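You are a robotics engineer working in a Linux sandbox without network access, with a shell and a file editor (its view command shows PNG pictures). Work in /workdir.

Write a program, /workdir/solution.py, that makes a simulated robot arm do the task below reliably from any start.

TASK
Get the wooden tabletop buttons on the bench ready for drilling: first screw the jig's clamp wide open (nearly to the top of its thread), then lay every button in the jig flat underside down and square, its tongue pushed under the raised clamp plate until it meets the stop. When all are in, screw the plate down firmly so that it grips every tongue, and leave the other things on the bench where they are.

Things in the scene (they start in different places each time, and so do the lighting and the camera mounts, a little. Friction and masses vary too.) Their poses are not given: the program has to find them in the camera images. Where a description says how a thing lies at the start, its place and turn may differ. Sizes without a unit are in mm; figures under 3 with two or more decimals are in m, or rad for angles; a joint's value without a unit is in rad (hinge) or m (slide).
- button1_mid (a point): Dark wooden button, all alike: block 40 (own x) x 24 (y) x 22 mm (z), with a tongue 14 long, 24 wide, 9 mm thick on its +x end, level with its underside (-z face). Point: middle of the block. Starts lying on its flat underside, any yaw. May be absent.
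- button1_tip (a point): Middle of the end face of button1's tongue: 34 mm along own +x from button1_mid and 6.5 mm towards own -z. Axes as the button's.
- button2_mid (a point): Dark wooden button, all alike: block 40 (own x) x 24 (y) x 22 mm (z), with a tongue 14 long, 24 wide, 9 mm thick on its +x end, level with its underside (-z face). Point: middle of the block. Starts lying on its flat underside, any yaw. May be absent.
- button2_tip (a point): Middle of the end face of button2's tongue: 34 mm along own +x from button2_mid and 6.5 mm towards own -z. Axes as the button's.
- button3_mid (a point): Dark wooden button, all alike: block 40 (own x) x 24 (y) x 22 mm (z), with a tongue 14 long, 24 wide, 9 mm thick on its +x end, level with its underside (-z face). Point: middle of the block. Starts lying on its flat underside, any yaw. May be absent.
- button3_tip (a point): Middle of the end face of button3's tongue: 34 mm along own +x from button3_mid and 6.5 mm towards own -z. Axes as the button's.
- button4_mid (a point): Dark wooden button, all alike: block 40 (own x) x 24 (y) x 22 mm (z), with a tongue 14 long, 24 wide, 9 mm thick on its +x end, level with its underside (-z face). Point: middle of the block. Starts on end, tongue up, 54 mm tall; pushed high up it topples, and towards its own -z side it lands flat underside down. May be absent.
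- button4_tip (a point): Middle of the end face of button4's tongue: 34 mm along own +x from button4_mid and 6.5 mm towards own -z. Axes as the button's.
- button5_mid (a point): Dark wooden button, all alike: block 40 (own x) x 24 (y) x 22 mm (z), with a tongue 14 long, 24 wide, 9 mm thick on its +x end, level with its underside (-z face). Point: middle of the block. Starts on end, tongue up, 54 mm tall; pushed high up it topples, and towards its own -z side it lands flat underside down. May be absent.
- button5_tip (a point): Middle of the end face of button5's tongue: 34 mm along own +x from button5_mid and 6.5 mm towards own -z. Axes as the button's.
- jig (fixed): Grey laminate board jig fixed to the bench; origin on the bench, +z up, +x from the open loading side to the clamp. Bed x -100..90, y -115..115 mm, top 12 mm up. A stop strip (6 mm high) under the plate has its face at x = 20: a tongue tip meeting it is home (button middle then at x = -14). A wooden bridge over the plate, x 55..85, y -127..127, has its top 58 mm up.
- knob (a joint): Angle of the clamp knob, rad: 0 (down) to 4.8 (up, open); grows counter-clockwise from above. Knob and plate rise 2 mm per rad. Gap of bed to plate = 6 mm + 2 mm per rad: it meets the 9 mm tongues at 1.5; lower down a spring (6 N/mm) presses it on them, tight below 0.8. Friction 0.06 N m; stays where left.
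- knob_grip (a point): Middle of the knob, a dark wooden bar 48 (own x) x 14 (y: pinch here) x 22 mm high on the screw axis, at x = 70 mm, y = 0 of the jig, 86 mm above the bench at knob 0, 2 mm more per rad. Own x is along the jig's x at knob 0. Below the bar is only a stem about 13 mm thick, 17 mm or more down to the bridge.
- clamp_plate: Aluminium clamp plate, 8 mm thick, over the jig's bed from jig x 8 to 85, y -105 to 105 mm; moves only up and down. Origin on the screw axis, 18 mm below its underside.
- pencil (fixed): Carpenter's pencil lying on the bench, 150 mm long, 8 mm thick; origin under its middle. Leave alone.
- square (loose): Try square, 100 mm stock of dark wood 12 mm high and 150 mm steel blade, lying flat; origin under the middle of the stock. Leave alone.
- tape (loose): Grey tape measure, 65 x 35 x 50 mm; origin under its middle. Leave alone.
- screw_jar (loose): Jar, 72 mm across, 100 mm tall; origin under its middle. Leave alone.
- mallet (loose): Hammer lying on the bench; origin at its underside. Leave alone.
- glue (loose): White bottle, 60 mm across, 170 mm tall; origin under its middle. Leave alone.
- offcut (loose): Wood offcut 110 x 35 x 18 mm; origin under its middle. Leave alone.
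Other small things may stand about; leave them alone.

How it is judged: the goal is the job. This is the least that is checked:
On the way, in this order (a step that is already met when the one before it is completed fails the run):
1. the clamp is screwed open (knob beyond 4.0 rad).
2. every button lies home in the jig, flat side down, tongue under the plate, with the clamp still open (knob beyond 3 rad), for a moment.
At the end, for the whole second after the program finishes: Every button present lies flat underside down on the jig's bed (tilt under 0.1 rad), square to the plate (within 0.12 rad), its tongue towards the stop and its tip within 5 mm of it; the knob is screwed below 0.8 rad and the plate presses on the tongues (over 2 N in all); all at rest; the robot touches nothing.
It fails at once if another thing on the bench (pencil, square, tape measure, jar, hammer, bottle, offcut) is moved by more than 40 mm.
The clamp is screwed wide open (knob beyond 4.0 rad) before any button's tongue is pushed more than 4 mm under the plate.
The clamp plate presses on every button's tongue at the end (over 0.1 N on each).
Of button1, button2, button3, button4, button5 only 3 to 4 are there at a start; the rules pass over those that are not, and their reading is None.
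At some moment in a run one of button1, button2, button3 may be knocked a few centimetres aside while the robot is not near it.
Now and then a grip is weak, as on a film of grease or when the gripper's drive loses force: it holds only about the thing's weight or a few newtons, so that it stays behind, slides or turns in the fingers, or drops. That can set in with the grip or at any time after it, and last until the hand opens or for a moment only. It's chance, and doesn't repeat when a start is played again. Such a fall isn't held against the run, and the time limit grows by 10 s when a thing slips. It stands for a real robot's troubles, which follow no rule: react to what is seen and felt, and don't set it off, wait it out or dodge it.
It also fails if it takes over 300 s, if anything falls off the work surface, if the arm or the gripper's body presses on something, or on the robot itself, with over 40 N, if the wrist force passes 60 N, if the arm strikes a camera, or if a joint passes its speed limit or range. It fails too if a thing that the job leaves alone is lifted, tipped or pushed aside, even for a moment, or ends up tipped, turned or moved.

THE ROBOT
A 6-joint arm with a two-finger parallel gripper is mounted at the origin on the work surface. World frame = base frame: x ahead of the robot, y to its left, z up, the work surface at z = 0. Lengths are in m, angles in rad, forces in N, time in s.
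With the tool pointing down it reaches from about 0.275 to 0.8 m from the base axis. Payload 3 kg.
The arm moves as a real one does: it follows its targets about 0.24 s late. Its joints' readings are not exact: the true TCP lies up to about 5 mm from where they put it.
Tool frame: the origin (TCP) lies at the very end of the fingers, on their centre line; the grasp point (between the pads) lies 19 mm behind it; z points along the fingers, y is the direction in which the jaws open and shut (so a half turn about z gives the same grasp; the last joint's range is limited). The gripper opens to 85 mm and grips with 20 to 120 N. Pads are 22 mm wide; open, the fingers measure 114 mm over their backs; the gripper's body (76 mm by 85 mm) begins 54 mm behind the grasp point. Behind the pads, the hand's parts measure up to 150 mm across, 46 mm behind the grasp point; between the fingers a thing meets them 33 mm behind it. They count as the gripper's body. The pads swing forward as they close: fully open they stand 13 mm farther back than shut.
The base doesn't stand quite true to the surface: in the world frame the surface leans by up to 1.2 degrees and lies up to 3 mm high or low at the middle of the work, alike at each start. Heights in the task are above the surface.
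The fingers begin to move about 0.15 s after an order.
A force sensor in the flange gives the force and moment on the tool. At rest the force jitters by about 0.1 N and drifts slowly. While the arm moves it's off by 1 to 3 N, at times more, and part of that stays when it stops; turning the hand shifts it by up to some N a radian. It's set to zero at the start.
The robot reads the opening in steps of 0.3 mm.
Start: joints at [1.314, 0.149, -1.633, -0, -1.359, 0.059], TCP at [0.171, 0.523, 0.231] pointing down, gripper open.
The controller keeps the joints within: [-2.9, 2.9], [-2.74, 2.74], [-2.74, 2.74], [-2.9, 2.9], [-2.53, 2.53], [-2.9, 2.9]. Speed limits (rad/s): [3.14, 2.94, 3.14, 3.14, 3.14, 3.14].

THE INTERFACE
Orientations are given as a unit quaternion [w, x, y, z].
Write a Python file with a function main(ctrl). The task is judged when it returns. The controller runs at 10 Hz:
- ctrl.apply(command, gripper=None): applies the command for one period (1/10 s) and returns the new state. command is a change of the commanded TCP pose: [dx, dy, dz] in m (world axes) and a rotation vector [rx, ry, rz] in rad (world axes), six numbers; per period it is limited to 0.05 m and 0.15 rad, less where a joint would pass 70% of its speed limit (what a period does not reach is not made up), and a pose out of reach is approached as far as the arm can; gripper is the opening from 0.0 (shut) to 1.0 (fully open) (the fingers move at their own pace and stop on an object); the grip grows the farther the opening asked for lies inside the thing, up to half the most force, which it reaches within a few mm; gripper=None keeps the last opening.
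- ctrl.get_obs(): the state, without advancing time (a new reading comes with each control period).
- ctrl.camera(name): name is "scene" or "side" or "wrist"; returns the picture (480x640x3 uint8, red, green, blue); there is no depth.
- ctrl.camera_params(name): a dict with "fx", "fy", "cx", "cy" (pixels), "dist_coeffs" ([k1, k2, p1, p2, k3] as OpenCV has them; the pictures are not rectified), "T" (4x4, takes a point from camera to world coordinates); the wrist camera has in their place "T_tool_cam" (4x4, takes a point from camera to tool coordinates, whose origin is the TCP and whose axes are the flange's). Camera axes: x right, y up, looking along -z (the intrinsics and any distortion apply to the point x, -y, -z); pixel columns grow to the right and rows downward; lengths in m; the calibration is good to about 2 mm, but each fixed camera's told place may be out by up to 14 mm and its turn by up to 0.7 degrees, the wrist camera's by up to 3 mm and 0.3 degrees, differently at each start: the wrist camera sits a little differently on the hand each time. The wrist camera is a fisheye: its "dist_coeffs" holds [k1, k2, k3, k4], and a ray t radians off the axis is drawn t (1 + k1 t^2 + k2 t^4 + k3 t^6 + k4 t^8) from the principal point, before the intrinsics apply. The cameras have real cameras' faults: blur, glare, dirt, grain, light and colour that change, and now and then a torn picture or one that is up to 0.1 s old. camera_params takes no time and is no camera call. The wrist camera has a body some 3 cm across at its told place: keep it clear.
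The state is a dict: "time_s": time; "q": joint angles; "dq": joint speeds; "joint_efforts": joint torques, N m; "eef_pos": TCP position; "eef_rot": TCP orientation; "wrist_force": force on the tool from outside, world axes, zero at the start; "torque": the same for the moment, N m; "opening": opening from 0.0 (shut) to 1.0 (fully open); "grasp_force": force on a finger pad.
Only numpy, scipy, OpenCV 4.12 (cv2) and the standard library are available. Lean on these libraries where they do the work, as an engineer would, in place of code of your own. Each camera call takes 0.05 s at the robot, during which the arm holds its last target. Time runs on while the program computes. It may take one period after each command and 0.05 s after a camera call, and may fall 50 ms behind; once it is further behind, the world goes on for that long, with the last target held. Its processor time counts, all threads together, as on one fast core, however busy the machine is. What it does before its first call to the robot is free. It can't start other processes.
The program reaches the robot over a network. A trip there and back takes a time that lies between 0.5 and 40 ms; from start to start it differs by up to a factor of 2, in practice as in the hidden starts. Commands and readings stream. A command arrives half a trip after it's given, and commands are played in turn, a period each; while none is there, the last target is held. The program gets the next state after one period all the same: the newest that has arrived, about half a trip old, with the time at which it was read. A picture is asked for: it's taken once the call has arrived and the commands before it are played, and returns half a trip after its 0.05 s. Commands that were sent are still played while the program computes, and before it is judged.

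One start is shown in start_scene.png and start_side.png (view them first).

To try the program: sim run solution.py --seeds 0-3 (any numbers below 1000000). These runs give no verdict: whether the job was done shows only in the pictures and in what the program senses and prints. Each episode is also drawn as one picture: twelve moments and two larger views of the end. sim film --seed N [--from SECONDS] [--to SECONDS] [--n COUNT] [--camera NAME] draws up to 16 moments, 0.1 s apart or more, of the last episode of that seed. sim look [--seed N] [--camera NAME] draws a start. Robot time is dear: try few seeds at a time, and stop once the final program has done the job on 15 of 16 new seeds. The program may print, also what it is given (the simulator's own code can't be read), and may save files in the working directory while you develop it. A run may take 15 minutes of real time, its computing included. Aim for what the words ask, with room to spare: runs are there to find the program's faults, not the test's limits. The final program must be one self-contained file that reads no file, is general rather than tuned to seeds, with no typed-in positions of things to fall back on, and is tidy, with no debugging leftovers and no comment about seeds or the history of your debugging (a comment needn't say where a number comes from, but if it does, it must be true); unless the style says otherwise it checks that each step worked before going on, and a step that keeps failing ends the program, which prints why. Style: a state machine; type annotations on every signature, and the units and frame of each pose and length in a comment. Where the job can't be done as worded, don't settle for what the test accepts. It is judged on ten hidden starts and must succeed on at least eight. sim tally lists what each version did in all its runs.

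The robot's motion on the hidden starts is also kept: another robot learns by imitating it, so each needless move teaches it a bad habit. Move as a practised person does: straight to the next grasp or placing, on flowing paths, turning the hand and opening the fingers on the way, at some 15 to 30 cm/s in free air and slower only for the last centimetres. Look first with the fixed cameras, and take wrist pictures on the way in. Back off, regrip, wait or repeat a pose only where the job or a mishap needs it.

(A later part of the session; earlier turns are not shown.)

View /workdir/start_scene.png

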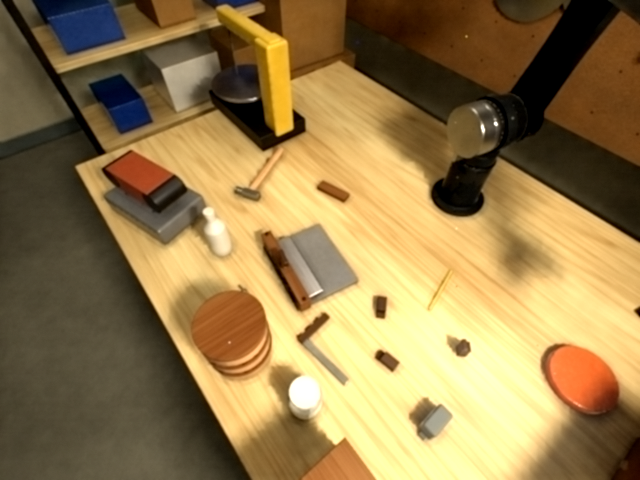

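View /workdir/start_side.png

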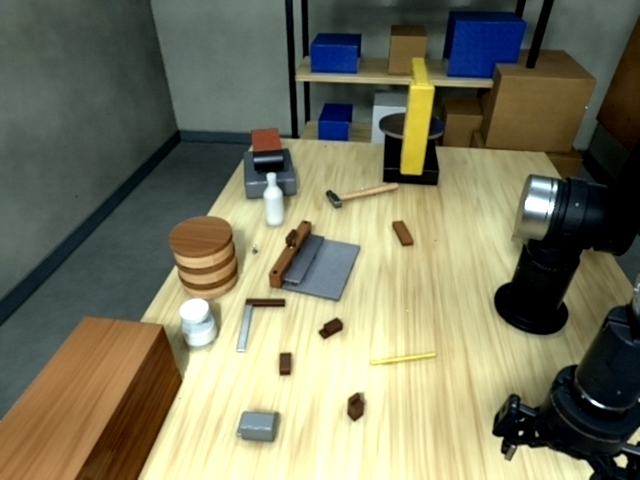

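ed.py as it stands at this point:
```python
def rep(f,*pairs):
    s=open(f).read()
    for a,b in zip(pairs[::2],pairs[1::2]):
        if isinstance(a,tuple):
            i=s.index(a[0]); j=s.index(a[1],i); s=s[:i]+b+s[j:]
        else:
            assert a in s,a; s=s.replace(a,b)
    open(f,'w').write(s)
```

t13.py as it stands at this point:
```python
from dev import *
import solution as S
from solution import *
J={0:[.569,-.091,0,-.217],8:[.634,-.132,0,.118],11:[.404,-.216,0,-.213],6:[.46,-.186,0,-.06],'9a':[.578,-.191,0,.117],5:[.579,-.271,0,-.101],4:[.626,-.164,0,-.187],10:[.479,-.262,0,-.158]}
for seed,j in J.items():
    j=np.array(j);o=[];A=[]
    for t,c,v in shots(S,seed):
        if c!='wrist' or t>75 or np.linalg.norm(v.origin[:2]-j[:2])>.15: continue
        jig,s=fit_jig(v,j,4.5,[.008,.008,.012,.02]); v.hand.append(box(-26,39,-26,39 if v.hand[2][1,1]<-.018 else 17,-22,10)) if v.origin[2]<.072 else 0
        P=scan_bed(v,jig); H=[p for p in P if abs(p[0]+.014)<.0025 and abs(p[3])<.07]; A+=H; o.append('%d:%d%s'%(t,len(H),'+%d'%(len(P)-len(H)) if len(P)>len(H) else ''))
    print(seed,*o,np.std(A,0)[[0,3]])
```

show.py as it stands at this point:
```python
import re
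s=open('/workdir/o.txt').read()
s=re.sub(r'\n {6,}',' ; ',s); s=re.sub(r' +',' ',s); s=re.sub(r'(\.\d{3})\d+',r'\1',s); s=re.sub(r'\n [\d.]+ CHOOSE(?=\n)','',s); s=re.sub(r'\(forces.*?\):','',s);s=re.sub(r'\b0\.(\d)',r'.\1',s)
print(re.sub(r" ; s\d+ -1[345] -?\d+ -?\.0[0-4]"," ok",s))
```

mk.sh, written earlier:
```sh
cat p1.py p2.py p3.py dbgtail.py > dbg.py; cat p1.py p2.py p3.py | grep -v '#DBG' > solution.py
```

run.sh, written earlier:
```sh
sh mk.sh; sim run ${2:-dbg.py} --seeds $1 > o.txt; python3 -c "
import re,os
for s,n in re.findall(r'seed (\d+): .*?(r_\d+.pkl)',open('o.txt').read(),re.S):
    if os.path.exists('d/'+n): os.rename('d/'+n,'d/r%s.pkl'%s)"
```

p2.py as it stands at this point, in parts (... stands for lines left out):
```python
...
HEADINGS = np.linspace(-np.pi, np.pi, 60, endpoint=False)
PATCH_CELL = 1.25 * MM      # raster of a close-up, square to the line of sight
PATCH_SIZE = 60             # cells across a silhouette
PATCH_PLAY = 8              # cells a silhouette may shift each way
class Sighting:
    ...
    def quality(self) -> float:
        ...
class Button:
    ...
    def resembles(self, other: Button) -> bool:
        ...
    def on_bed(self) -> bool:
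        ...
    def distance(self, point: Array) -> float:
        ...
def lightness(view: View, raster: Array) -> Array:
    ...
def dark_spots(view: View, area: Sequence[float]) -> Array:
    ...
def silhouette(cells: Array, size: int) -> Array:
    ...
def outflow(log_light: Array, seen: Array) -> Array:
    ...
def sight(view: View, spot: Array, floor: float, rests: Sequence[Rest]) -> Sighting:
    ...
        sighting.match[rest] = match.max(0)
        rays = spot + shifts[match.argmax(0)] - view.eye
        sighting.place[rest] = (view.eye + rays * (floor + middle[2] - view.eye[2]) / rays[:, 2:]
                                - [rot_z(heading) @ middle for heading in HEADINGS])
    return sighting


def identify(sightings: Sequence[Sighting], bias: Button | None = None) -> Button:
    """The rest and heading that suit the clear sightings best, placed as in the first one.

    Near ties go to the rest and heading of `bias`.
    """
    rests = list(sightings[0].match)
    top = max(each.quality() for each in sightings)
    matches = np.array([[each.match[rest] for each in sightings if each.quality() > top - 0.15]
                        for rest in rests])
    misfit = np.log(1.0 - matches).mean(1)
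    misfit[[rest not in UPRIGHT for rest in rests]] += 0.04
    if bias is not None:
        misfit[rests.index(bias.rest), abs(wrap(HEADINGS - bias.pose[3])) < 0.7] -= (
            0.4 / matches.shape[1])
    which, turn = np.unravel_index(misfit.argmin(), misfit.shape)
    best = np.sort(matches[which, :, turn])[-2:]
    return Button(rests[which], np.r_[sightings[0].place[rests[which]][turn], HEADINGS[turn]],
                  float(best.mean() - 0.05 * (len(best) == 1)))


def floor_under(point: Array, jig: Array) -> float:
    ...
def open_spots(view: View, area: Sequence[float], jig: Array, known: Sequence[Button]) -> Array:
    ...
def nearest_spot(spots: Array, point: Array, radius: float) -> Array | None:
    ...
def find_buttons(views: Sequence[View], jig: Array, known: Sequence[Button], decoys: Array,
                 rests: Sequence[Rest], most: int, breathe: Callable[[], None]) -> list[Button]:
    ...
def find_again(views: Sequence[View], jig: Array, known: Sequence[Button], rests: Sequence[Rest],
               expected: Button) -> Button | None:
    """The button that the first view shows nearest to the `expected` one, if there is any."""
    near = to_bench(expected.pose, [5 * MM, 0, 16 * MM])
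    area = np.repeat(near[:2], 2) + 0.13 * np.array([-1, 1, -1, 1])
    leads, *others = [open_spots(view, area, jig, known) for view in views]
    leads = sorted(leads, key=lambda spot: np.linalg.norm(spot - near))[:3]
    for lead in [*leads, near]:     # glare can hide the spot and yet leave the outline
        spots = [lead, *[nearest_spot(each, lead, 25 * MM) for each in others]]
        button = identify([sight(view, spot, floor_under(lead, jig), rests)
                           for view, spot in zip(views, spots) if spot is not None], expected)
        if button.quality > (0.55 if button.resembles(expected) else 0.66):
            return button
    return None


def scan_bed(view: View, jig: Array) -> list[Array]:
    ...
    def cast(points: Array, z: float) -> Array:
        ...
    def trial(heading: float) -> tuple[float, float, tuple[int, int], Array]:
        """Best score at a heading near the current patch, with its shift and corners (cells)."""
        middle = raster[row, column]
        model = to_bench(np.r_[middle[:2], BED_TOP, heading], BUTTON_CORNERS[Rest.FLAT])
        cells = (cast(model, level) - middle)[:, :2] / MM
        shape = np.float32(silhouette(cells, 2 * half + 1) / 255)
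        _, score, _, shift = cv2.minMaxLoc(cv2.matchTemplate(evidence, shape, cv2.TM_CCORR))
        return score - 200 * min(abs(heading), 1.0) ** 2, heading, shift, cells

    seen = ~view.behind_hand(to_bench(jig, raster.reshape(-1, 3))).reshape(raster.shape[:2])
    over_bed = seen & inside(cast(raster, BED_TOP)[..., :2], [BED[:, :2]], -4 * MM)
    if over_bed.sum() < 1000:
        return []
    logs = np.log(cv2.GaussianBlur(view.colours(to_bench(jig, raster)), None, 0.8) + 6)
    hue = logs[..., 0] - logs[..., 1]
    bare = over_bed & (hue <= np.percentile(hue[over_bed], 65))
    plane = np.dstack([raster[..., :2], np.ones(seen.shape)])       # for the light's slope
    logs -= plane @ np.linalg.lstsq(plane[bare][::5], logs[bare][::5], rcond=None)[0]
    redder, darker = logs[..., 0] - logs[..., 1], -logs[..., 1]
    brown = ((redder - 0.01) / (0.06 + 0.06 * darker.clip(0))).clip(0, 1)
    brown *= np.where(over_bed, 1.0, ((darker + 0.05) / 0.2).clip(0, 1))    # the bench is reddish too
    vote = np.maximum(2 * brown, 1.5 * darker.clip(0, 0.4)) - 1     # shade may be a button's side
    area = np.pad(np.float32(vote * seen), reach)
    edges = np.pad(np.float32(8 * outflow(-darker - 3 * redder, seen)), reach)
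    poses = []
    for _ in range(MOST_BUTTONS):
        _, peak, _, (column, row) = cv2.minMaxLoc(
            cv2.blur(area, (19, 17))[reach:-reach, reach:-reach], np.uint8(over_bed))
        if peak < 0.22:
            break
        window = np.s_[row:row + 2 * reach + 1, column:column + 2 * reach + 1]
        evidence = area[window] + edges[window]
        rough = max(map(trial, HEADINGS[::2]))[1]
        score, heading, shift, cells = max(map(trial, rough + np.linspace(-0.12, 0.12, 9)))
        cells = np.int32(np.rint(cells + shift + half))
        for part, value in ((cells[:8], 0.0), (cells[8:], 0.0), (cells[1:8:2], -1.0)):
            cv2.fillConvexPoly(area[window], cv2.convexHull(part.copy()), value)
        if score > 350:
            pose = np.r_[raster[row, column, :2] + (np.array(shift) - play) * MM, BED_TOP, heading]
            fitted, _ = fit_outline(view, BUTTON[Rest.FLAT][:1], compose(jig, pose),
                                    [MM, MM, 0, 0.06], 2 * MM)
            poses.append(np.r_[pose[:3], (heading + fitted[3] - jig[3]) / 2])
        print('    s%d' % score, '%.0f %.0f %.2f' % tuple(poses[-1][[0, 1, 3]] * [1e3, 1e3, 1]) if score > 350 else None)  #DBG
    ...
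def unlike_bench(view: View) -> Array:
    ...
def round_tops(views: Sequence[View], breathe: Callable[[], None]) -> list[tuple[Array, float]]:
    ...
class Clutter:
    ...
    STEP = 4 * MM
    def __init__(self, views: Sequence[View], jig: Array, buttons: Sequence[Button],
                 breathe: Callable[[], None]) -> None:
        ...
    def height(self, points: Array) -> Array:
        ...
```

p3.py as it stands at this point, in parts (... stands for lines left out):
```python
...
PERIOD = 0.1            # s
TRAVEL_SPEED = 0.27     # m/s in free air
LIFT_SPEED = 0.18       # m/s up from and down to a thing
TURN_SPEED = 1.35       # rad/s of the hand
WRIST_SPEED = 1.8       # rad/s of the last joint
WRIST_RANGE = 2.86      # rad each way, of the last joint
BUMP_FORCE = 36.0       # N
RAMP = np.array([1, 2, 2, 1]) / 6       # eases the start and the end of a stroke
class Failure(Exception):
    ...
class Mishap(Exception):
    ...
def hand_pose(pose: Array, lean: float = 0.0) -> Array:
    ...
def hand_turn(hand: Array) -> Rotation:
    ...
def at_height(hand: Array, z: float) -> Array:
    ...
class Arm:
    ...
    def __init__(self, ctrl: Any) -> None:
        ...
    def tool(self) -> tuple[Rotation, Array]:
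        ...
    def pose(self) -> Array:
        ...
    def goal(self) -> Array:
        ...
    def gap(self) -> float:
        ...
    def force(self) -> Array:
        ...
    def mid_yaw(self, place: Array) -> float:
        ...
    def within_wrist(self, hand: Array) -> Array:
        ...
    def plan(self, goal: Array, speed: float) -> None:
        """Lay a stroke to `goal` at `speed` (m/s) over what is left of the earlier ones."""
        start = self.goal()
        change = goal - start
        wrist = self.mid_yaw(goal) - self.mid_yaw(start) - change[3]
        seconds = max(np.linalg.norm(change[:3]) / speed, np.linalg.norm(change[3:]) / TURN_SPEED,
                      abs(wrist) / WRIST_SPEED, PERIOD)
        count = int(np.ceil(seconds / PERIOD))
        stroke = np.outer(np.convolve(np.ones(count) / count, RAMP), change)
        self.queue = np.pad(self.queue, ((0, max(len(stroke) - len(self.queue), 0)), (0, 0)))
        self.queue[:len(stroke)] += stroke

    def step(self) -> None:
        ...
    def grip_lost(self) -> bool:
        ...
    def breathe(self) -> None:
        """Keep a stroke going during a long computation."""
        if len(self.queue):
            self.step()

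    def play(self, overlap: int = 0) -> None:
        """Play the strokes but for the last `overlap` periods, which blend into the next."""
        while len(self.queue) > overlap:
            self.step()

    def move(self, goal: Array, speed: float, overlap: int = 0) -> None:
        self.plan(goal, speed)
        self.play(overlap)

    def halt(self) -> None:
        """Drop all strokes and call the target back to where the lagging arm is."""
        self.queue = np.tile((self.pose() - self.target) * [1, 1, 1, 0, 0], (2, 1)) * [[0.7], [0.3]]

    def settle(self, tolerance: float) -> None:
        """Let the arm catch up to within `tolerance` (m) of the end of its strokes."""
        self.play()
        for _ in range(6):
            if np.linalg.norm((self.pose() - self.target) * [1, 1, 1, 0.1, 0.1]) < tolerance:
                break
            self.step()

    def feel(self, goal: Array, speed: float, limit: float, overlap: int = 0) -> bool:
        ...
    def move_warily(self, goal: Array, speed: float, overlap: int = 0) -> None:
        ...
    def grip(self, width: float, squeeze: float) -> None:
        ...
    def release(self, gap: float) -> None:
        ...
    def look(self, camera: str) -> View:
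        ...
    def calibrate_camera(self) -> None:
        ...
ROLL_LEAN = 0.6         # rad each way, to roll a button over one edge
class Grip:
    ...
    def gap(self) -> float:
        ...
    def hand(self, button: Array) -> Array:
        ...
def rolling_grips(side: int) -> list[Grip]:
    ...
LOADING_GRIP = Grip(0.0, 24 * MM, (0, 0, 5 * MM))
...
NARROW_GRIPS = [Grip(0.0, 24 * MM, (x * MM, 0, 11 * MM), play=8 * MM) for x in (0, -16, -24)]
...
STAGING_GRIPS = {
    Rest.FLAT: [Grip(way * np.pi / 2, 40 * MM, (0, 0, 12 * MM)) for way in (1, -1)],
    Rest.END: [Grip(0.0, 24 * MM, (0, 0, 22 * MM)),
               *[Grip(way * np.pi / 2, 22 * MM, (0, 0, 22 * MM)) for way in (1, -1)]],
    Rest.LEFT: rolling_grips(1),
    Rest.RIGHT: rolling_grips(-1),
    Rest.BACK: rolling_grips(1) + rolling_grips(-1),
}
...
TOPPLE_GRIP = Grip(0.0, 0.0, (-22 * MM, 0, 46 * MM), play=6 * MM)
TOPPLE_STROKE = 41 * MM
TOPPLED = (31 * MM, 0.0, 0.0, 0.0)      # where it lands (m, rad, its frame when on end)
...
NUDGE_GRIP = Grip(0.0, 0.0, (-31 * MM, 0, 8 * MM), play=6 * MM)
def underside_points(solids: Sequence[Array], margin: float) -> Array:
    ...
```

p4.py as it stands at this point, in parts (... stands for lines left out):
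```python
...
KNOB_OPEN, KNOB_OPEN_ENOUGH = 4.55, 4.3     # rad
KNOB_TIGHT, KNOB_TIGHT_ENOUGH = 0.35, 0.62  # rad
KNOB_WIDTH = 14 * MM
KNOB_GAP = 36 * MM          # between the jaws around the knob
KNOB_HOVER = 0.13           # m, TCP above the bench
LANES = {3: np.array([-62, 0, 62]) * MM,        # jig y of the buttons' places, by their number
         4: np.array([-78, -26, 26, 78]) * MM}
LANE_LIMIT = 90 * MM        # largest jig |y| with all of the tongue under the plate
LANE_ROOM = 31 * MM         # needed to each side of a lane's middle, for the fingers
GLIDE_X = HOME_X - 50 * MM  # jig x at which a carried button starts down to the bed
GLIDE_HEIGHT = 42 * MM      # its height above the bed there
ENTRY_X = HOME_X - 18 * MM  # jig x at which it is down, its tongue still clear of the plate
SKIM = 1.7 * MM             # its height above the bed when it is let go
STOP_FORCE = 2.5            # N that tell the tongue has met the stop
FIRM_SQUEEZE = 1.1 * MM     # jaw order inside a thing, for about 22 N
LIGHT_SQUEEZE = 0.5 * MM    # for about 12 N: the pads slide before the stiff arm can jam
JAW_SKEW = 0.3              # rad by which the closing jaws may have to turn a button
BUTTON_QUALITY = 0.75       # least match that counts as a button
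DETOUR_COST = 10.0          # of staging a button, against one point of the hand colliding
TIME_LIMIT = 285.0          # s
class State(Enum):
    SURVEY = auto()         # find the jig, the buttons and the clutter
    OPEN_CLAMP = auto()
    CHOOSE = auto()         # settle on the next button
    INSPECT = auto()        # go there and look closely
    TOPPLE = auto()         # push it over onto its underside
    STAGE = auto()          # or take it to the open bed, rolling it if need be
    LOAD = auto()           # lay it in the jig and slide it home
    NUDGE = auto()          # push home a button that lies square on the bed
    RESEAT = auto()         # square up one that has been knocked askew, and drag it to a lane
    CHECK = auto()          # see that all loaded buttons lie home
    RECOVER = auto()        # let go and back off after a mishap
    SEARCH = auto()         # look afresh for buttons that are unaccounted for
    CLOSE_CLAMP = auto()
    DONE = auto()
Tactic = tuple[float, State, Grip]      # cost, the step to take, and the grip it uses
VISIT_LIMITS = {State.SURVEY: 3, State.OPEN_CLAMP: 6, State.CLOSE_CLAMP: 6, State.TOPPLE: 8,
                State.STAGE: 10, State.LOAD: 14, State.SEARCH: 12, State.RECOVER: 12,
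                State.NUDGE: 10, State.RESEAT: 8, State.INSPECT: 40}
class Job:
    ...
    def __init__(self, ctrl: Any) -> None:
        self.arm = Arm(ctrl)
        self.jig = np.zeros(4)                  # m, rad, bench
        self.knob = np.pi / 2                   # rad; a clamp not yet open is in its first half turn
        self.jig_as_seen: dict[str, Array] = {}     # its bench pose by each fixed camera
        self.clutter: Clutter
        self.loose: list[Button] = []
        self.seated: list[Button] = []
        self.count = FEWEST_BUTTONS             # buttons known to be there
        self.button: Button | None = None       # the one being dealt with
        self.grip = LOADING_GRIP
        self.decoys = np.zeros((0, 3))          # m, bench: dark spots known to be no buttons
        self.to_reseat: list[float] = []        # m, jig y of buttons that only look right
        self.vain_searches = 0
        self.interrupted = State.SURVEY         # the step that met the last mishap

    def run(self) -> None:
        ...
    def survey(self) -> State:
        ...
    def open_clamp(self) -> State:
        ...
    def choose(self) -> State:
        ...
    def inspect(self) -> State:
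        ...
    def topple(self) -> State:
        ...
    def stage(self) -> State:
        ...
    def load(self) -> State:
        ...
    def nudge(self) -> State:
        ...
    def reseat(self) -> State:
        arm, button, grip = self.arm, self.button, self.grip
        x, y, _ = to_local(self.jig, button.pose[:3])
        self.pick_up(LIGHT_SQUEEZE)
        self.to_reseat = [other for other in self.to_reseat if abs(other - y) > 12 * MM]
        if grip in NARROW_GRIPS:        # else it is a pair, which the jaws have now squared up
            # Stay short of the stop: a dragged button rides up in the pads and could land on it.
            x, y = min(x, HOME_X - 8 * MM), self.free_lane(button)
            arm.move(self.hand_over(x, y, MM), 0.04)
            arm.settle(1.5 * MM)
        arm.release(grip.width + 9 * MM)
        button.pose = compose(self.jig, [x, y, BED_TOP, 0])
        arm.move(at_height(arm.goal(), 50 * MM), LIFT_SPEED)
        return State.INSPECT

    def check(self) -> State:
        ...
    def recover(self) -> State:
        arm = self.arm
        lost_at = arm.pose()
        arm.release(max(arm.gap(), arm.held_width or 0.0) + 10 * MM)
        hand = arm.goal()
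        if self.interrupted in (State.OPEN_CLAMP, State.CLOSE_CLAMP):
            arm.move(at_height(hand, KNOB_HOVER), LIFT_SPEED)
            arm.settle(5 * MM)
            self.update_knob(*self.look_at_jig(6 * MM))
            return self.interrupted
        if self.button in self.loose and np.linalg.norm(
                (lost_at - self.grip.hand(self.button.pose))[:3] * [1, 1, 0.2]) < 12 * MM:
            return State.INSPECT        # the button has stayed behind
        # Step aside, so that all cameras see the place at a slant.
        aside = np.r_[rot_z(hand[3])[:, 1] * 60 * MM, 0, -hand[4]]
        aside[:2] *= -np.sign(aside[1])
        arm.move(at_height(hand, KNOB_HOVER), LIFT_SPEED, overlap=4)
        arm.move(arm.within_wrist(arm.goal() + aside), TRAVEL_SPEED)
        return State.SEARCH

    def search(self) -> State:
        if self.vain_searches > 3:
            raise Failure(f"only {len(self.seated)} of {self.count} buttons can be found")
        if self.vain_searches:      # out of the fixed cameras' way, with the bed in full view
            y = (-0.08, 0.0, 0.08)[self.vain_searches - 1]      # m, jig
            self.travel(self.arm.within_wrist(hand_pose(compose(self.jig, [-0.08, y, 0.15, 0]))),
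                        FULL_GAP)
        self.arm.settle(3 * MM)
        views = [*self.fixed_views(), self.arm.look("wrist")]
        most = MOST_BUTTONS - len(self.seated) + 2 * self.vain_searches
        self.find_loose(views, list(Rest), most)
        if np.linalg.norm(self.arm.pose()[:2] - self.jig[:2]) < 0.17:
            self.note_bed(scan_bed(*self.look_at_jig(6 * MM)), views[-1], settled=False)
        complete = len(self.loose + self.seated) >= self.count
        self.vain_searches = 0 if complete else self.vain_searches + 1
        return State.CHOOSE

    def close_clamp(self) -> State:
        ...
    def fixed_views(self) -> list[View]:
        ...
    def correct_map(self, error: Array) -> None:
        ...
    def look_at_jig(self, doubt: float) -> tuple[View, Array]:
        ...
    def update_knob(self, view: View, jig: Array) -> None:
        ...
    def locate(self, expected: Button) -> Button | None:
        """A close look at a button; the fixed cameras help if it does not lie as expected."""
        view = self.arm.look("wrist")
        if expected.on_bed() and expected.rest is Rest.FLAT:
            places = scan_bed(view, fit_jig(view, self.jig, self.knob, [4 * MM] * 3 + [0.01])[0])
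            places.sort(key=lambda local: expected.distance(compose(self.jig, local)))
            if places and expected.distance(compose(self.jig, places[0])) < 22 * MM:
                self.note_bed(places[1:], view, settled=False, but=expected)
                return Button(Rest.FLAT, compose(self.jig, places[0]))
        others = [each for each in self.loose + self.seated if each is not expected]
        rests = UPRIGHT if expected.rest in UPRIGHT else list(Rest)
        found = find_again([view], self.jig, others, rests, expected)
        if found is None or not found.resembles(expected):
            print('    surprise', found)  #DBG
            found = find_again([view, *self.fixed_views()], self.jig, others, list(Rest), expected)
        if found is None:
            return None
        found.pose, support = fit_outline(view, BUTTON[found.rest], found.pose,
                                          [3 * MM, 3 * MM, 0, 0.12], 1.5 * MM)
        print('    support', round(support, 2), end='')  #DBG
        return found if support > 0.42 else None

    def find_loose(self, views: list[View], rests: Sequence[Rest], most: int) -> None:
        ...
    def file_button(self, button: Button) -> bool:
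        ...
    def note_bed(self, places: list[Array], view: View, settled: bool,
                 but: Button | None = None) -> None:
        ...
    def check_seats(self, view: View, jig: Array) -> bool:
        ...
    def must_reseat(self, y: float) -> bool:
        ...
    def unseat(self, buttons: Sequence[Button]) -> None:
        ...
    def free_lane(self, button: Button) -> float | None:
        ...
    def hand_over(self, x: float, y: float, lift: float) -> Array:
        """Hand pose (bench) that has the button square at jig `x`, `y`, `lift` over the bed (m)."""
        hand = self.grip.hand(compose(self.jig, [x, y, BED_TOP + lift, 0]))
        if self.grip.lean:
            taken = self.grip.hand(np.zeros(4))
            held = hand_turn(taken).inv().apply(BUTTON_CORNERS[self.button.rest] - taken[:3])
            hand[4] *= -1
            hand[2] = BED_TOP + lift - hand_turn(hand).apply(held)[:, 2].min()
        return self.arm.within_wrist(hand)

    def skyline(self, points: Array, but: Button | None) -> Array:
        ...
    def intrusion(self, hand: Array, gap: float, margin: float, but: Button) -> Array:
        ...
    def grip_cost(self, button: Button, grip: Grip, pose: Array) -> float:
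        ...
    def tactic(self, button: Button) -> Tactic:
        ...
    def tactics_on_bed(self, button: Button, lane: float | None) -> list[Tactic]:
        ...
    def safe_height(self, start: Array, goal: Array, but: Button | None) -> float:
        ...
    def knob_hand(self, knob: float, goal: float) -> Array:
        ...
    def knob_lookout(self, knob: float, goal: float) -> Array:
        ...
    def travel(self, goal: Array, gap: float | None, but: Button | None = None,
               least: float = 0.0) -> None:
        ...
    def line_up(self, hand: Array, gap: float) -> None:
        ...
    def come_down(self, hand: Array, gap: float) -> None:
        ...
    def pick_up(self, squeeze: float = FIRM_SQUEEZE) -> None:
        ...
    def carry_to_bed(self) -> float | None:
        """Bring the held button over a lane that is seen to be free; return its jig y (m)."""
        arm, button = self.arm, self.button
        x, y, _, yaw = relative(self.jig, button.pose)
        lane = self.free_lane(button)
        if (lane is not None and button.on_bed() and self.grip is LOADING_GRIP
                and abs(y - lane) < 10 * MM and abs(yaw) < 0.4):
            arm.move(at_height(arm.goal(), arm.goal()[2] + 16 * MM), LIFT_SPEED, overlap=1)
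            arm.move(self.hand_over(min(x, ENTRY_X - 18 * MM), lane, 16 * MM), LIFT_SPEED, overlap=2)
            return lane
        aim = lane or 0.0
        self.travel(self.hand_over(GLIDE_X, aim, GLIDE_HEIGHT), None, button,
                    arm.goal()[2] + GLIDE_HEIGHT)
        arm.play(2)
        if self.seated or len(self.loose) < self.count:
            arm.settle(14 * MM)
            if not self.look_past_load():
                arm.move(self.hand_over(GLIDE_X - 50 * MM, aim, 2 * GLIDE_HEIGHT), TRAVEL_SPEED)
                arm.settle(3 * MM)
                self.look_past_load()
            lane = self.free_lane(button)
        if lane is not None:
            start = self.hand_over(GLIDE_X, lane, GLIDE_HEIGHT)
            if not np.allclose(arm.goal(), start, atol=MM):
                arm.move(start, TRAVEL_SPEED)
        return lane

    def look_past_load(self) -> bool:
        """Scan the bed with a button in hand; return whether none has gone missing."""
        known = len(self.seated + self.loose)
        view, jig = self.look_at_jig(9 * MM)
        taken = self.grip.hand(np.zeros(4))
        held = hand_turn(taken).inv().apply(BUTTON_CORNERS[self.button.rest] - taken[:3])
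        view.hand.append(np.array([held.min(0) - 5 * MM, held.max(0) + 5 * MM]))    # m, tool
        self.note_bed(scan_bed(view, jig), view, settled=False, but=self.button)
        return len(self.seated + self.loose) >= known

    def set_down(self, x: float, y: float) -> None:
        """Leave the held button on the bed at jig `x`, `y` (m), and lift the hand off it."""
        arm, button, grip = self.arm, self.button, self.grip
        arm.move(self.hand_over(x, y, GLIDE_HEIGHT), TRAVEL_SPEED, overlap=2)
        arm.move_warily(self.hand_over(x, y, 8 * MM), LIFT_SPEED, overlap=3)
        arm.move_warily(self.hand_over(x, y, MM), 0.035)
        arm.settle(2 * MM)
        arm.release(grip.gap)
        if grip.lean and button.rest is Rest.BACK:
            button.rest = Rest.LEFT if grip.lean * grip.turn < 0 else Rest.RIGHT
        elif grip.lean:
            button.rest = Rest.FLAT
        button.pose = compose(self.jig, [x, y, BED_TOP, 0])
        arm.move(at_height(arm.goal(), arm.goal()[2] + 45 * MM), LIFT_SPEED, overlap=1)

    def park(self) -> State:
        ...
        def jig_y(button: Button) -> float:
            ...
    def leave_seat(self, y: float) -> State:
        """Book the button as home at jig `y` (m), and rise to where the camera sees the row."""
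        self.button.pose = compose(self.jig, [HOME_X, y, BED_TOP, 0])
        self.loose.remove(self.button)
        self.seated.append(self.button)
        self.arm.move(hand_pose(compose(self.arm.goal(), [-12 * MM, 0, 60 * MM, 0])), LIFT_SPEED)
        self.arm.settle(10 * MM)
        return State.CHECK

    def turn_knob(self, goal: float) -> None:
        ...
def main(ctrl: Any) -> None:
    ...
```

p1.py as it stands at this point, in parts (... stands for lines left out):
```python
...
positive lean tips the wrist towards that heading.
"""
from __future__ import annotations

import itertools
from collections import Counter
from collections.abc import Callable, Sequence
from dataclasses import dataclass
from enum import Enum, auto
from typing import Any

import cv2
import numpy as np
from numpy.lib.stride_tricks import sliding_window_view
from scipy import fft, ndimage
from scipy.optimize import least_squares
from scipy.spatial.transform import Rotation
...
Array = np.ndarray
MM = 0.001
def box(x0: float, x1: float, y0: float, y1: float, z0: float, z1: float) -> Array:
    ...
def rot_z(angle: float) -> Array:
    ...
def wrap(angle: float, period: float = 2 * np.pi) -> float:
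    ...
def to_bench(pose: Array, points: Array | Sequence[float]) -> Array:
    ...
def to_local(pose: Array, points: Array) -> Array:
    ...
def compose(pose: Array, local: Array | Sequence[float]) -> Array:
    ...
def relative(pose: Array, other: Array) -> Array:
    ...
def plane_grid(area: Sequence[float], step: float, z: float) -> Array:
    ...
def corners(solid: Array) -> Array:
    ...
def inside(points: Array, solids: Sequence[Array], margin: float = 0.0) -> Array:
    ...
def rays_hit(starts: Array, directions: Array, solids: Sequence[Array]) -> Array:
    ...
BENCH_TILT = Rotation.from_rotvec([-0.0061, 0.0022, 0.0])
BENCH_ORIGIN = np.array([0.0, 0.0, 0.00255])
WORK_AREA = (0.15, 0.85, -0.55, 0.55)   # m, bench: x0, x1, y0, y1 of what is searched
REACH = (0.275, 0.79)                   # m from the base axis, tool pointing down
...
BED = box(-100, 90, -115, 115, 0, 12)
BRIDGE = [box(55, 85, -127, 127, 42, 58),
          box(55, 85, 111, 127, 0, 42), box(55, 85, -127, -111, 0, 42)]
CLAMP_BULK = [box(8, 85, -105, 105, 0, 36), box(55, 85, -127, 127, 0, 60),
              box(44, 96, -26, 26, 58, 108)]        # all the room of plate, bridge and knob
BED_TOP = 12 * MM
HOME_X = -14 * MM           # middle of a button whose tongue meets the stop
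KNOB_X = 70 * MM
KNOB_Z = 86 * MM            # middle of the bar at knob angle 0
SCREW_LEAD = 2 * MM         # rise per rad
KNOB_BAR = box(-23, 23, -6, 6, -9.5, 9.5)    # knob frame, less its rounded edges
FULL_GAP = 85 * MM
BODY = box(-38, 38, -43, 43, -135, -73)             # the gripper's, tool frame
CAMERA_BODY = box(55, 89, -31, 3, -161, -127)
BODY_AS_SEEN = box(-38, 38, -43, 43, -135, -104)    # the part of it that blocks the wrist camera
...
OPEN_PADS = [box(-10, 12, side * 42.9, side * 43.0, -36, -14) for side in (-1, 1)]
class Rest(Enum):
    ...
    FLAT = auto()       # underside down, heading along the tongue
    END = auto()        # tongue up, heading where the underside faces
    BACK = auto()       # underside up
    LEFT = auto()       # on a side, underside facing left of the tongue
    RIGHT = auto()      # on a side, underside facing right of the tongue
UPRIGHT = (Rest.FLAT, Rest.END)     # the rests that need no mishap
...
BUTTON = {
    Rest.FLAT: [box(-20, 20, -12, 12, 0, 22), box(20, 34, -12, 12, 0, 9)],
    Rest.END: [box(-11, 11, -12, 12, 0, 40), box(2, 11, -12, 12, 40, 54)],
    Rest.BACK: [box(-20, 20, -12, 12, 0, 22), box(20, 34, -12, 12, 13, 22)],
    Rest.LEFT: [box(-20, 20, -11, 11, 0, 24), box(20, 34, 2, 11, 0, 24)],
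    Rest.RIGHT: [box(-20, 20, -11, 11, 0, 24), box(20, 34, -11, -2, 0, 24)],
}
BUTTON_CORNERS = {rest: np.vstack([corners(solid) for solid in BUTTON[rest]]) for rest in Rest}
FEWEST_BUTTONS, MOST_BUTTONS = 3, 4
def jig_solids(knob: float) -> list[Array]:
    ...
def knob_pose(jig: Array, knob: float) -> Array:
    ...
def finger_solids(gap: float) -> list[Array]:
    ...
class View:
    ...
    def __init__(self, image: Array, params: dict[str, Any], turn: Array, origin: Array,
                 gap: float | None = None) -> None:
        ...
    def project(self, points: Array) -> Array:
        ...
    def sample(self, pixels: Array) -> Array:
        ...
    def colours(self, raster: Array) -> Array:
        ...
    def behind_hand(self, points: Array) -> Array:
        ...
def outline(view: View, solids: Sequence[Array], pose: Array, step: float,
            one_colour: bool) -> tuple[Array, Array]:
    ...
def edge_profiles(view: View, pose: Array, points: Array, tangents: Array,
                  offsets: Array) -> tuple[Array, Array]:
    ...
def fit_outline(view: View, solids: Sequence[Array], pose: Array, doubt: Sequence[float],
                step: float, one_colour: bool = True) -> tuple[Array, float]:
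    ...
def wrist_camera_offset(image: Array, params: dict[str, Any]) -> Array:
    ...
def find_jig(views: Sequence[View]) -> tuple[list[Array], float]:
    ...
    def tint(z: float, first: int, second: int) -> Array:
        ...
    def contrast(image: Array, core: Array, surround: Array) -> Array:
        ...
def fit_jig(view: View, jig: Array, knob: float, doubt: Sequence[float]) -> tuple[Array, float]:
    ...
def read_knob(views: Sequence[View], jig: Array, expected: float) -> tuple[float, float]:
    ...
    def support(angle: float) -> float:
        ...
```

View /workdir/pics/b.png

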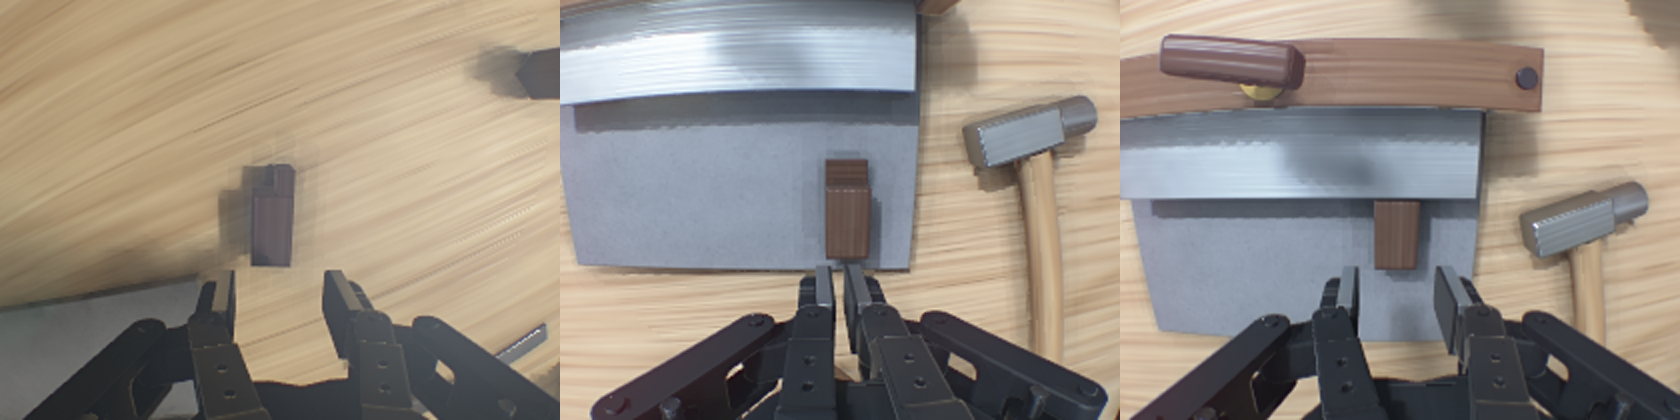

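```bash
cd /workdir; cp d/r7.pkl d/r7a.pkl; python3 - <<'E'
from ed import rep
rep('p2.py',"(hue <= np.percentile(hue[over_bed], 65))","(hue < np.percentile(hue[over_bed], 45) + 0.05)",
"""        if score > 350:
            pose = np.r_[raster[row, column, :2] + (np.array(shift) - play) * MM, BED_TOP, heading]
""","""        pose = np.r_[raster[row, column, :2] + (np.array(shift) - play) * MM, BED_TOP, heading]
        if score > 350 and edges[window][covered > 0].sum() > 100 and -0.1 < pose[0] < 0:
""",
("        for part, value in ((cells[:8]","        pose = np.r_[raster[row"),"""        covered = np.zeros(evidence.shape, np.uint8)
        for part, label in ((cells[:8], 1), (cells[8:], 1), (cells[1:8:2], 2)):
            cv2.fillConvexPoly(covered, cv2.convexHull(part.copy()), label)
        area[window][covered == 1] = 0.0        # another button may be hidden behind this one
        area[window][covered == 2] = -1.0       # but none can share its top
""",
"print('    s%d' % score, '%.0f %.0f %.2f' % tuple(poses[-1][[0, 1, 3]] * [1e3, 1e3, 1]) if score > 350 else None)","print('    s%d' % edges[window][covered > 0].sum(), '%.0f %.0f %.2f' % tuple(poses[-1][[0, 1, 3]] * [1e3, 1e3, 1]) if poses and poses[-1][1] == pose[1] else None)",
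"            0.4 / matches.shape[1])","            (0.4 if trust else 0.08) / matches.shape[1])",
"bias: Button | None = None) -> Button:","bias: Button | None = None,\n             trust: bool = False) -> Button:","Near ties go to the rest and heading of `bias`.","Near ties go to the rest and heading of `bias`; wider ones too if there is `trust` in it.",
"               expected: Button) -> Button | None:","               expected: Button, trust: bool) -> Button | None:",
"if spot is not None], expected)","if spot is not None],\n                          expected, trust)")
rep('p3.py',"np.linalg.norm(change[3:]) / TURN_SPEED,\n                      abs(wrist) / WRIST_SPEED, PERIOD)","abs(wrist) / WRIST_SPEED, PERIOD,\n                      np.hypot(change[3], 1.6 * change[4]) / TURN_SPEED)\n        seconds *= 1 + max(abs(start[4]), abs(goal[4])) / 2     # leaning works the wrist harder",
"""                break
            self.step()

    def feel(""","""                return
            self.step()
        if self.held_width is None and np.linalg.norm(self.force()) < BUMP_FORCE / 2:
            self.make_up()

    def make_up(self) -> None:
        \"\"\"Order again what the controller has dropped at a joint's speed or range limit.\"\"\"
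        turn, place = self.tool()
        shortfall = [self.target[:3] - place, (hand_turn(self.target) * turn.inv()).as_rotvec()]
        print('    MAKEUP', shortfall)  #DBG
        for share in (*RAMP, 0, 0, 0):
            self.obs = self.ctrl.apply(share * BENCH_TILT.apply(shortfall).ravel())

    def feel(""",
"        for _ in range(6):\n            if np.linalg.norm((self.pose()","        for _ in range(9 if self.held_width is None else 5):\n            if np.linalg.norm((self.pose()")
rep('p4.py',"        found = find_again([view], self.jig, others, rests, expected)\n","        found = None if self.regripping else find_again([view], self.jig, others, rests, expected,\n                                                        trust=True)\n",
"others, list(Rest), expected)","others, list(Rest), expected,\n                               trust=False)",
("        if self.button in self.loose and np.linalg","        # Step aside"),"""        stayed_behind = self.button in self.loose and np.linalg.norm(
            (lost_at - self.grip.hand(self.button.pose))[:3] * [1, 1, 0.2]) < 12 * MM
        self.regripping = stayed_behind and not self.regripping
        if self.regripping:
            return State.INSPECT
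""",
"        self.vain_searches = 0\n        self.interrupted","        self.vain_searches = 0\n        self.regripping = False                 # a button that slipped where it lay\n        self.interrupted",
"        self.seated.append(self.button)\n","        self.seated.append(self.button)\n        self.regripping = False\n",
"        button.pose = compose(self.jig, [x, y, BED_TOP, 0])\n        arm.move(at_height(arm.goal(), arm.goal()[2] + 45","        button.pose = compose(self.jig, [x, y, BED_TOP, 0])\n        self.regripping = False\n        arm.move(at_height(arm.goal(), arm.goal()[2] + 45",
"        aim = lane or 0.0\n","        aim = lane or 0.0\n        skewed = abs(wrap(self.grip.hand(button.pose)[3] - arm.goal()[3])) > 0.04\n",
"        if self.seated or len(self.loose) < self.count:","        if skewed or sum(not each.on_bed() for each in self.loose) < self.count:",
"if not self.look_past_load():","if not self.look_past_load(skewed):","                self.look_past_load()","                self.look_past_load(False)",
("    def look_past_load(","        taken = self.grip.hand(np.zeros(4))\n        held = hand_turn(taken).inv().apply(BUTTON_CORNERS[self.button.rest] - taken[:3])\n        view"),'''    def look_past_load(self, skewed: bool) -> bool:
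        """Scan the bed with a button in hand; return whether none has gone missing.

        Friction can keep a `skewed` button from squaring up in the jaws, so it is measured.
        """
        known = len(self.seated + self.loose)
        view, jig = self.look_at_jig(9 * MM)
        if skewed and self.grip is LOADING_GRIP:
            square = compose(self.arm.pose(), [*np.negative(self.grip.tips), 0])
            pose, support = fit_outline(view, BUTTON[Rest.FLAT], square, [4 * MM, MM, 0, 0.2], MM)
            print('    inhand', relative(square, pose), round(support, 2))  #DBG
            if support > 0.45:
                x, _, _, turn = relative(pose, square)
                self.grip = replace(self.grip, turn=turn, tips=(x, *self.grip.tips[1:]))
''')
rep('p1.py',"import dataclass","import dataclass, replace")
E
sh mk.sh; sed -i "s/J={0:/J={'7a':[.55,-.243,0,-.123],0:/" t13.py; OMP_NUM_THREADS=1 python3 t13.py;  cat dbg.py inj1.py > i1.py; sh run.sh 2,3 i1.py; python3 show.py
```

```text
7a 4:0 11:0 24:0+1 25:0+1 28:0 36:0+1 37:0+1 38:0 45:0 52:0+1 57:1 67:1 70:2 [0.0004 0.0072]
0 4:0 10:0 18:1 27:1 30:2 37:2 40:3 47:3 50:4 58:4 [0.0006 0.0116]
8 4:0 11:0 20:1 28:1 31:2 39:2 42:3 50:3 53:4 61:4 [0.0005 0.0166]
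11 4:0 11:0 20:1 28:1 31:2 44:2 47:3 54:3 57:2+1 59:3+1 64:4 72:4 [0.0004 0.0204]
6 4:0 10:0 19:1 28:0+1 31:1+1 33:1 37:1 41:2 50:2 53:3 61:3 [0.0006 0.0203]
9a 4:0 11:0 22:1 31:1 34:2 40:1 44:2+1 49:3 58:3 58:3 65:2 65:2 66:2 73:3 73:3 [0.0003 0.0184]
5 4:0 11:0 22:1 30:1 33:2 42:2 45:3 53:0 57:3+1 62:4 71:4 [0.0005 0.0082]
4 4:0 11:0 19:1 27:1 30:2 38:2 41:3 50:3 53:4 61:4 [0.0005 0.0142]
10 4:0 10:0 21:1 29:1 32:2 42:2 46:2+1 51:3 59:3 [0.0005 0.0131]
seed 2: ran (121.96 s, 7.02 s of it while the program computed)
 peaks  {'wrist_N': 25.55, 'joint_speed': .52}
 printed:
 r_893599.pkl
 .0 SURVEY ; | [ .583 -.165 -0. -.176] | 1.548 | [.003 .000 .000] | FLAT 493 322 1.15 q0.90 | FLAT 610 273 -.73 q0.89 | END 528 38 2.83 q0.88 | END 465 214 -2.72 q0.85 | FLAT 285 -265 -1.47 q0.67 ; jig [ .576 -.190 .000 -.187] .71 ; knob 1.57 1.55 .69
 4.5 OPEN_CLAMP ; grip 13.7 11 ; knob 4.55 4.57 .66
 10.4 INSPECT ; support .67 END 520 13 2.83 q0.88 -> END 523 16 2.85 q0.72 ; cost .0
 12.7 TOPPLE
 13.8 INSPECT ; support .7 FLAT 494 25 2.85 q0.72 -> FLAT 496 25 2.84 q0.74 ; cost .0
 14.5 LOAD ; grip 23.4 22 ; INJECT [.491 .024 .018 ]
 LOAD: the grip slipped
 16.7 RECOVER
 16.9 INSPECT ; surprise None ; support .69 FLAT 496 25 2.84 q0.74 -> FLAT 495 21 2.79 q0.84 ; cost .0
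 18.1 LOAD ; grip 23.4 22 ; felt -13.0
 25.5 CHECK ok
 25.6 INSPECT ; support .57 END 460 193 -2.72 q0.85 -> END 461 196 -2.70 q0.64 ; cost 2.0
 29.1 TOPPLE
 30.2 INSPECT ; support .66 FLAT 433 183 -2.70 q0.64 -> FLAT 434 182 -2.70 q0.64 ; cost 2.0
 31.1 LOAD ; grip 23.4 22 ; INJECT [.460 .056 .052]
 LOAD: the grip slipped
 34.4 RECOVER
 35.6 SEARCH ; | RIGHT 439 12 1.78 q0.90 | FLAT 485 297 1.15 q0.90 | FLAT 603 248 -.73 q0.89
 36.6 INSPECT ; support .63 FLAT 603 248 -.73 q0.89 -> FLAT 608 255 -.73 q0.66 ; cost .0
 39.1 LOAD ; grip 23.4 22 ok ; felt -14.1
 46.2 CHECK ok ok
 46.3 INSPECT ; support .71 FLAT 485 297 1.15 q0.90 -> FLAT 491 306 1.18 q0.81 ; cost .0
 49.1 LOAD ; grip 23.4 22 ; INJECT [ .507 -.000 .055]
 LOAD: the grip slipped
 52.7 RECOVER
 53.8 SEARCH ; | RIGHT 439 10 1.78 q0.90 | BACK 507 -38 .10 q0.84 ok ok
 55.1 INSPECT ; surprise None ; support .4 surprise None ; support .38 BACK 507 -38 .10 q0.84 -> None
 58.6 SEARCH ; | RIGHT 442 7 1.78 q0.90 | RIGHT 507 -37 .10 q0.83 | END 728 187 1.68 q0.58
 59.3 INSPECT ; support .54 RIGHT 507 -37 .10 q0.83 -> RIGHT 510 -35 .16 q0.60 ; cost 20.843
 60.9 STAGE ; grip 53.3 15 ; INJECT [ .511 -.057 .049]
 STAGE: the grip slipped
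 64.9 RECOVER
 66.1 SEARCH ; | RIGHT 438 11 1.78 q0.90 | RIGHT 504 -23 1.57 q0.88 | FLAT 539 -186 -.31 q0.82 | FLAT 499 -469 .63 q0.48 ok ; s897 -35 -5 -.09
 67.4 INSPECT ok ; s1077 -36 -5 -.10 ; FLAT 541 -189 -.28 q0.00 -> FLAT 540 -189 -.29 q0.00 ; cost .0
 69.3 LOAD ; grip 23.4 22 ok ; felt -14.0
 75.0 CHECK ok ok
 75.1 INSPECT ; support .69 RIGHT 504 -23 1.57 q0.88 -> RIGHT 508 -21 1.56 q0.80 ; cost 22.799
 77.0 STAGE ; grip 53.3 14 ; jig [ .576 -.194 -.000 -.219] .49 ; jig [ .576 -.190 .000 -.188] .54 ok ok
 86.1 INSPECT ok ok ; s849 -64 16 .02 ; FLAT 518 -153 -.19 q0.80 -> FLAT 516 -163 -.17 q0.00 ; cost .0
 88.7 LOAD ; grip 23.4 22 ; felt -13.8
 93.7 CHECK ok ok ok
 93.8 INSPECT ; support .71 RIGHT 438 11 1.78 q0.90 -> RIGHT 442 13 1.77 q0.80 ; cost 20.793
 95.5 STAGE ; grip 53.0 14 ; jig [ .576 -.193 -.000 -.234] .44 ok ok ok
 104.8 INSPECT ok ok ok ; s851 -65 68 .00 ; FLAT 528 -102 -.19 q0.80 -> FLAT 525 -112 -.18 q0.00 ; cost .0
 107.4 LOAD ; grip 23.4 22 ; felt -14.4
 112.2 CHECK ok ok ok ok
 112.3 CHOOSE ; 
 112.7 CLOSE_CLAMP ; grip 13.7 11 ; knob .37 .39 .69 ok ok ok ok
 Done: all buttons lie home and the clamp is tight.
seed 3: stopped at 143.54 s: the program stopped with an error, or used up its computing time (143.54 s, 18.35 s of it while the program computed)
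 peaks  {'wrist_N': 23.51, 'joint_speed': .66}
 printed:
 Traceback (most recent call last): ; File "/workdir/i1.py", line 1681, in main ; finally: pickle.dump((np.array(LOG),SHOTS),open('/workdir/d/'+n,'wb')) ; ~~~~~~~~~~~^^^^^^^^^^^^^^^^^^^^^^^^^^^^^^^^^^^^^^^^^^^^^^^^^^
 OSError: [Errno 27] File too large
 r_895432.pkl
 .0 SURVEY ; | [ .409 -.286 -0. .034] | 1.007 | [.001 .000 .001] | FLAT 501 212 -2.51 q0.92 | FLAT 515 -9 -3.14 q0.91 | FLAT 666 175 -1.36 q0.85 | END 449 287 2.72 q0.85 | FLAT 217 -219 -1.05 q0.70 ; jig [ .405 -.285 -.000 .029] .69 ; knob 1.57 1.01 .66
 4.6 OPEN_CLAMP ; grip 13.7 11 ; knob 4.55 4.53 .64
 10.6 INSPECT ; support .71 FLAT 511 -9 -3.14 q0.91 -> FLAT 512 -18 3.09 q0.75 ; cost .0
 12.9 LOAD ; grip 23.6 29 ; INJECT [ .510 -.021 .064]
 LOAD: the grip slipped
 15.4 RECOVER
 16.6 SEARCH ; | FLAT 497 211 -2.51 q0.92 | FLAT 509 -41 2.93 q0.92 | FLAT 662 176 -1.36 q0.85 | END 446 287 2.83 q0.84
 18.0 INSPECT ; support .68 FLAT 509 -41 2.93 q0.92 -> FLAT 512 -50 2.87 q0.72 ; cost .0
 19.5 LOAD ; grip 23.4 24 ; INJECT [ .484 -.111 .086]
 LOAD: the grip slipped
 22.5 RECOVER
 23.6 SEARCH ; | FLAT 497 211 -2.51 q0.92 | BACK 413 -79 -1.15 q0.90 | FLAT 662 176 -1.36 q0.85 | END 446 287 2.83 q0.83
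 25.2 INSPECT ; support .59 FLAT 497 211 -2.51 q0.92 -> FLAT 495 196 -2.51 q0.74 ; cost .0
 29.0 LOAD ; grip 23.6 34 ; inhand [-.005 .000 -0. -.060] .76 ; felt -8.6
 37.1 CHECK ok
 37.2 INSPECT ; support .69 FLAT 662 176 -1.36 q0.85 -> FLAT 669 179 -1.35 q0.70 ; cost .0
 41.1 LOAD ; grip 23.4 22 ; INJECT [ .537 -.023 .086]
 LOAD: the grip slipped
 44.9 RECOVER
 46.0 SEARCH ; | BACK 413 -79 -1.15 q0.89 | RIGHT 506 -43 -.94 q0.88 | END 448 268 2.83 q0.84 | FLAT 379 -311 -.21 q0.82 ; s919 -28 -30 -.24
 47.2 INSPECT ; s941 -27 -30 -.24 ; FLAT 379 -317 -.21 q0.00 -> FLAT 380 -317 -.21 q0.00 ; cost 1.0
 48.8 RESEAT ; grip 23.6 8
 52.1 INSPECT ; s766 -28 -28 -.02 ; FLAT 380 -313 .03 q0.00 -> FLAT 379 -315 .01 q0.00 ; cost .0
 53.1 NUDGE ; felt [-.045 -.027 .020 -.000]
 56.9 CHECK ok
 56.9 INSPECT ; support .67 END 448 268 2.83 q0.84 -> END 448 273 2.84 q0.58 ; cost .0
 60.1 TOPPLE
 61.2 INSPECT ; support .71 FLAT 419 282 2.84 q0.58 -> FLAT 420 283 2.81 q0.71 ; cost .0
 62.1 LOAD ; grip 23.4 22 ; INJECT [ .380 -.076 .059]
 LOAD: the grip slipped
 66.0 RECOVER
 67.2 SEARCH ; | RIGHT 507 -42 -.94 q0.89 | BACK 412 -67 -1.15 q0.88 | BACK 466 -173 -3.14 q0.68 | END 494 389 -1.78 q0.54 ok
 68.7 SEARCH ; | RIGHT 507 -44 -.94 q0.89 | BACK 412 -67 -1.15 q0.88 | BACK 466 -174 -3.14 q0.68 | BACK 615 -443 2.20 q0.65 ok
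 71.8 INSPECT ; support .69 BACK 412 -67 -1.15 q0.88 -> BACK 415 -75 -1.17 q0.79 ; cost 20.799
 73.8 STAGE ; grip 53.3 18 ; s626 -14 -27 -.06
 82.4 INSPECT ; support .65 LEFT 344 -366 .03 q0.79 -> LEFT 343 -356 .03 q0.55 ; cost 10.788
 86.3 STAGE ; grip 53.3 14
 94.0 INSPECT ; s1066 -66 -69 -.00 ok ; FLAT 344 -366 .03 q0.55 -> FLAT 342 -357 .03 q0.00 ; cost .0
 96.6 LOAD ; grip 23.4 23 ; felt -15.1
 101.3 CHECK ok ok
 101.4 INSPECT ; support .7 RIGHT 507 -44 -.94 q0.89 -> RIGHT 509 -53 -.94 q0.78 ; cost 20.791
 104.2 STAGE ; grip 53.3 14
 112.5 INSPECT ok ok ; s1084 -64 16 .00 ; FLAT 341 -262 .03 q0.78 -> FLAT 341 -272 .03 q0.00 ; cost .0
 115.0 LOAD ; grip 23.4 23 ; felt -14.3
 120.0 CHECK ok ok ok
 120.0 SEARCH ; | BACK 466 -173 -3.14 q0.67 | FLAT 187 -509 -2.20 q0.66 | FLAT 304 -550 -1.68 q0.64 | LEFT 672 -4 -2.83 q0.64 ok ok ok
 123.0 SEARCH ; | END 300 -438 1.57 q0.73 | BACK 466 -173 -3.14 q0.67 | BACK 637 128 1.88 q0.64 | FLAT 622 -30 .52 q0.64 ok ok ; s445 -15 24 -.05
 126.0 INSPECT ; surprise None ; surprise None ; END 300 -438 1.57 q0.73 -> None
 129.4 SEARCH ; | FLAT 462 -159 -2.41 q0.66 | FLAT 142 -539 -2.30 q0.60 | END 491 370 -1.88 q0.51
 130.3 SEARCH ; | FLAT 462 -159 -2.41 q0.66 | FLAT 636 131 -1.26 q0.63 | FLAT 621 -28 .42 q0.61 | RIGHT 177 -498 .94 q0.61 ok ok ok ; s155 None
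 133.5 SEARCH ; | BACK 466 -173 -3.14 q0.67 | LEFT 672 -4 -2.83 q0.64 | BACK 637 128 1.88 q0.64 | FLAT 184 -512 -2.20 q0.64 ok ok ; s403 -15 25 -.05
 136.4 SEARCH ; | END 301 -436 1.57 q0.70 | BACK 466 -173 -3.14 q0.67 | FLAT 621 -28 .42 q0.64 | FLAT 636 131 -1.26 q0.63 ok ok ; s479 -15 24 -.05
 139.8 INSPECT ; surprise None ; surprise None ; END 301 -436 1.57 q0.70 -> None
 142.9 SEARCH ; | FLAT 462 -159 -2.41 q0.66 | FLAT 147 -533 -2.30 q0.60 | FLAT 626 -35 -2.72 q0.41
 Stopped: step SEARCH keeps failing.
seed 2 drawn, picture: /workdir/pics/film_43_2.png
seed 3 drawn, picture: /workdir/pics/film_43_3.png
2 run
```

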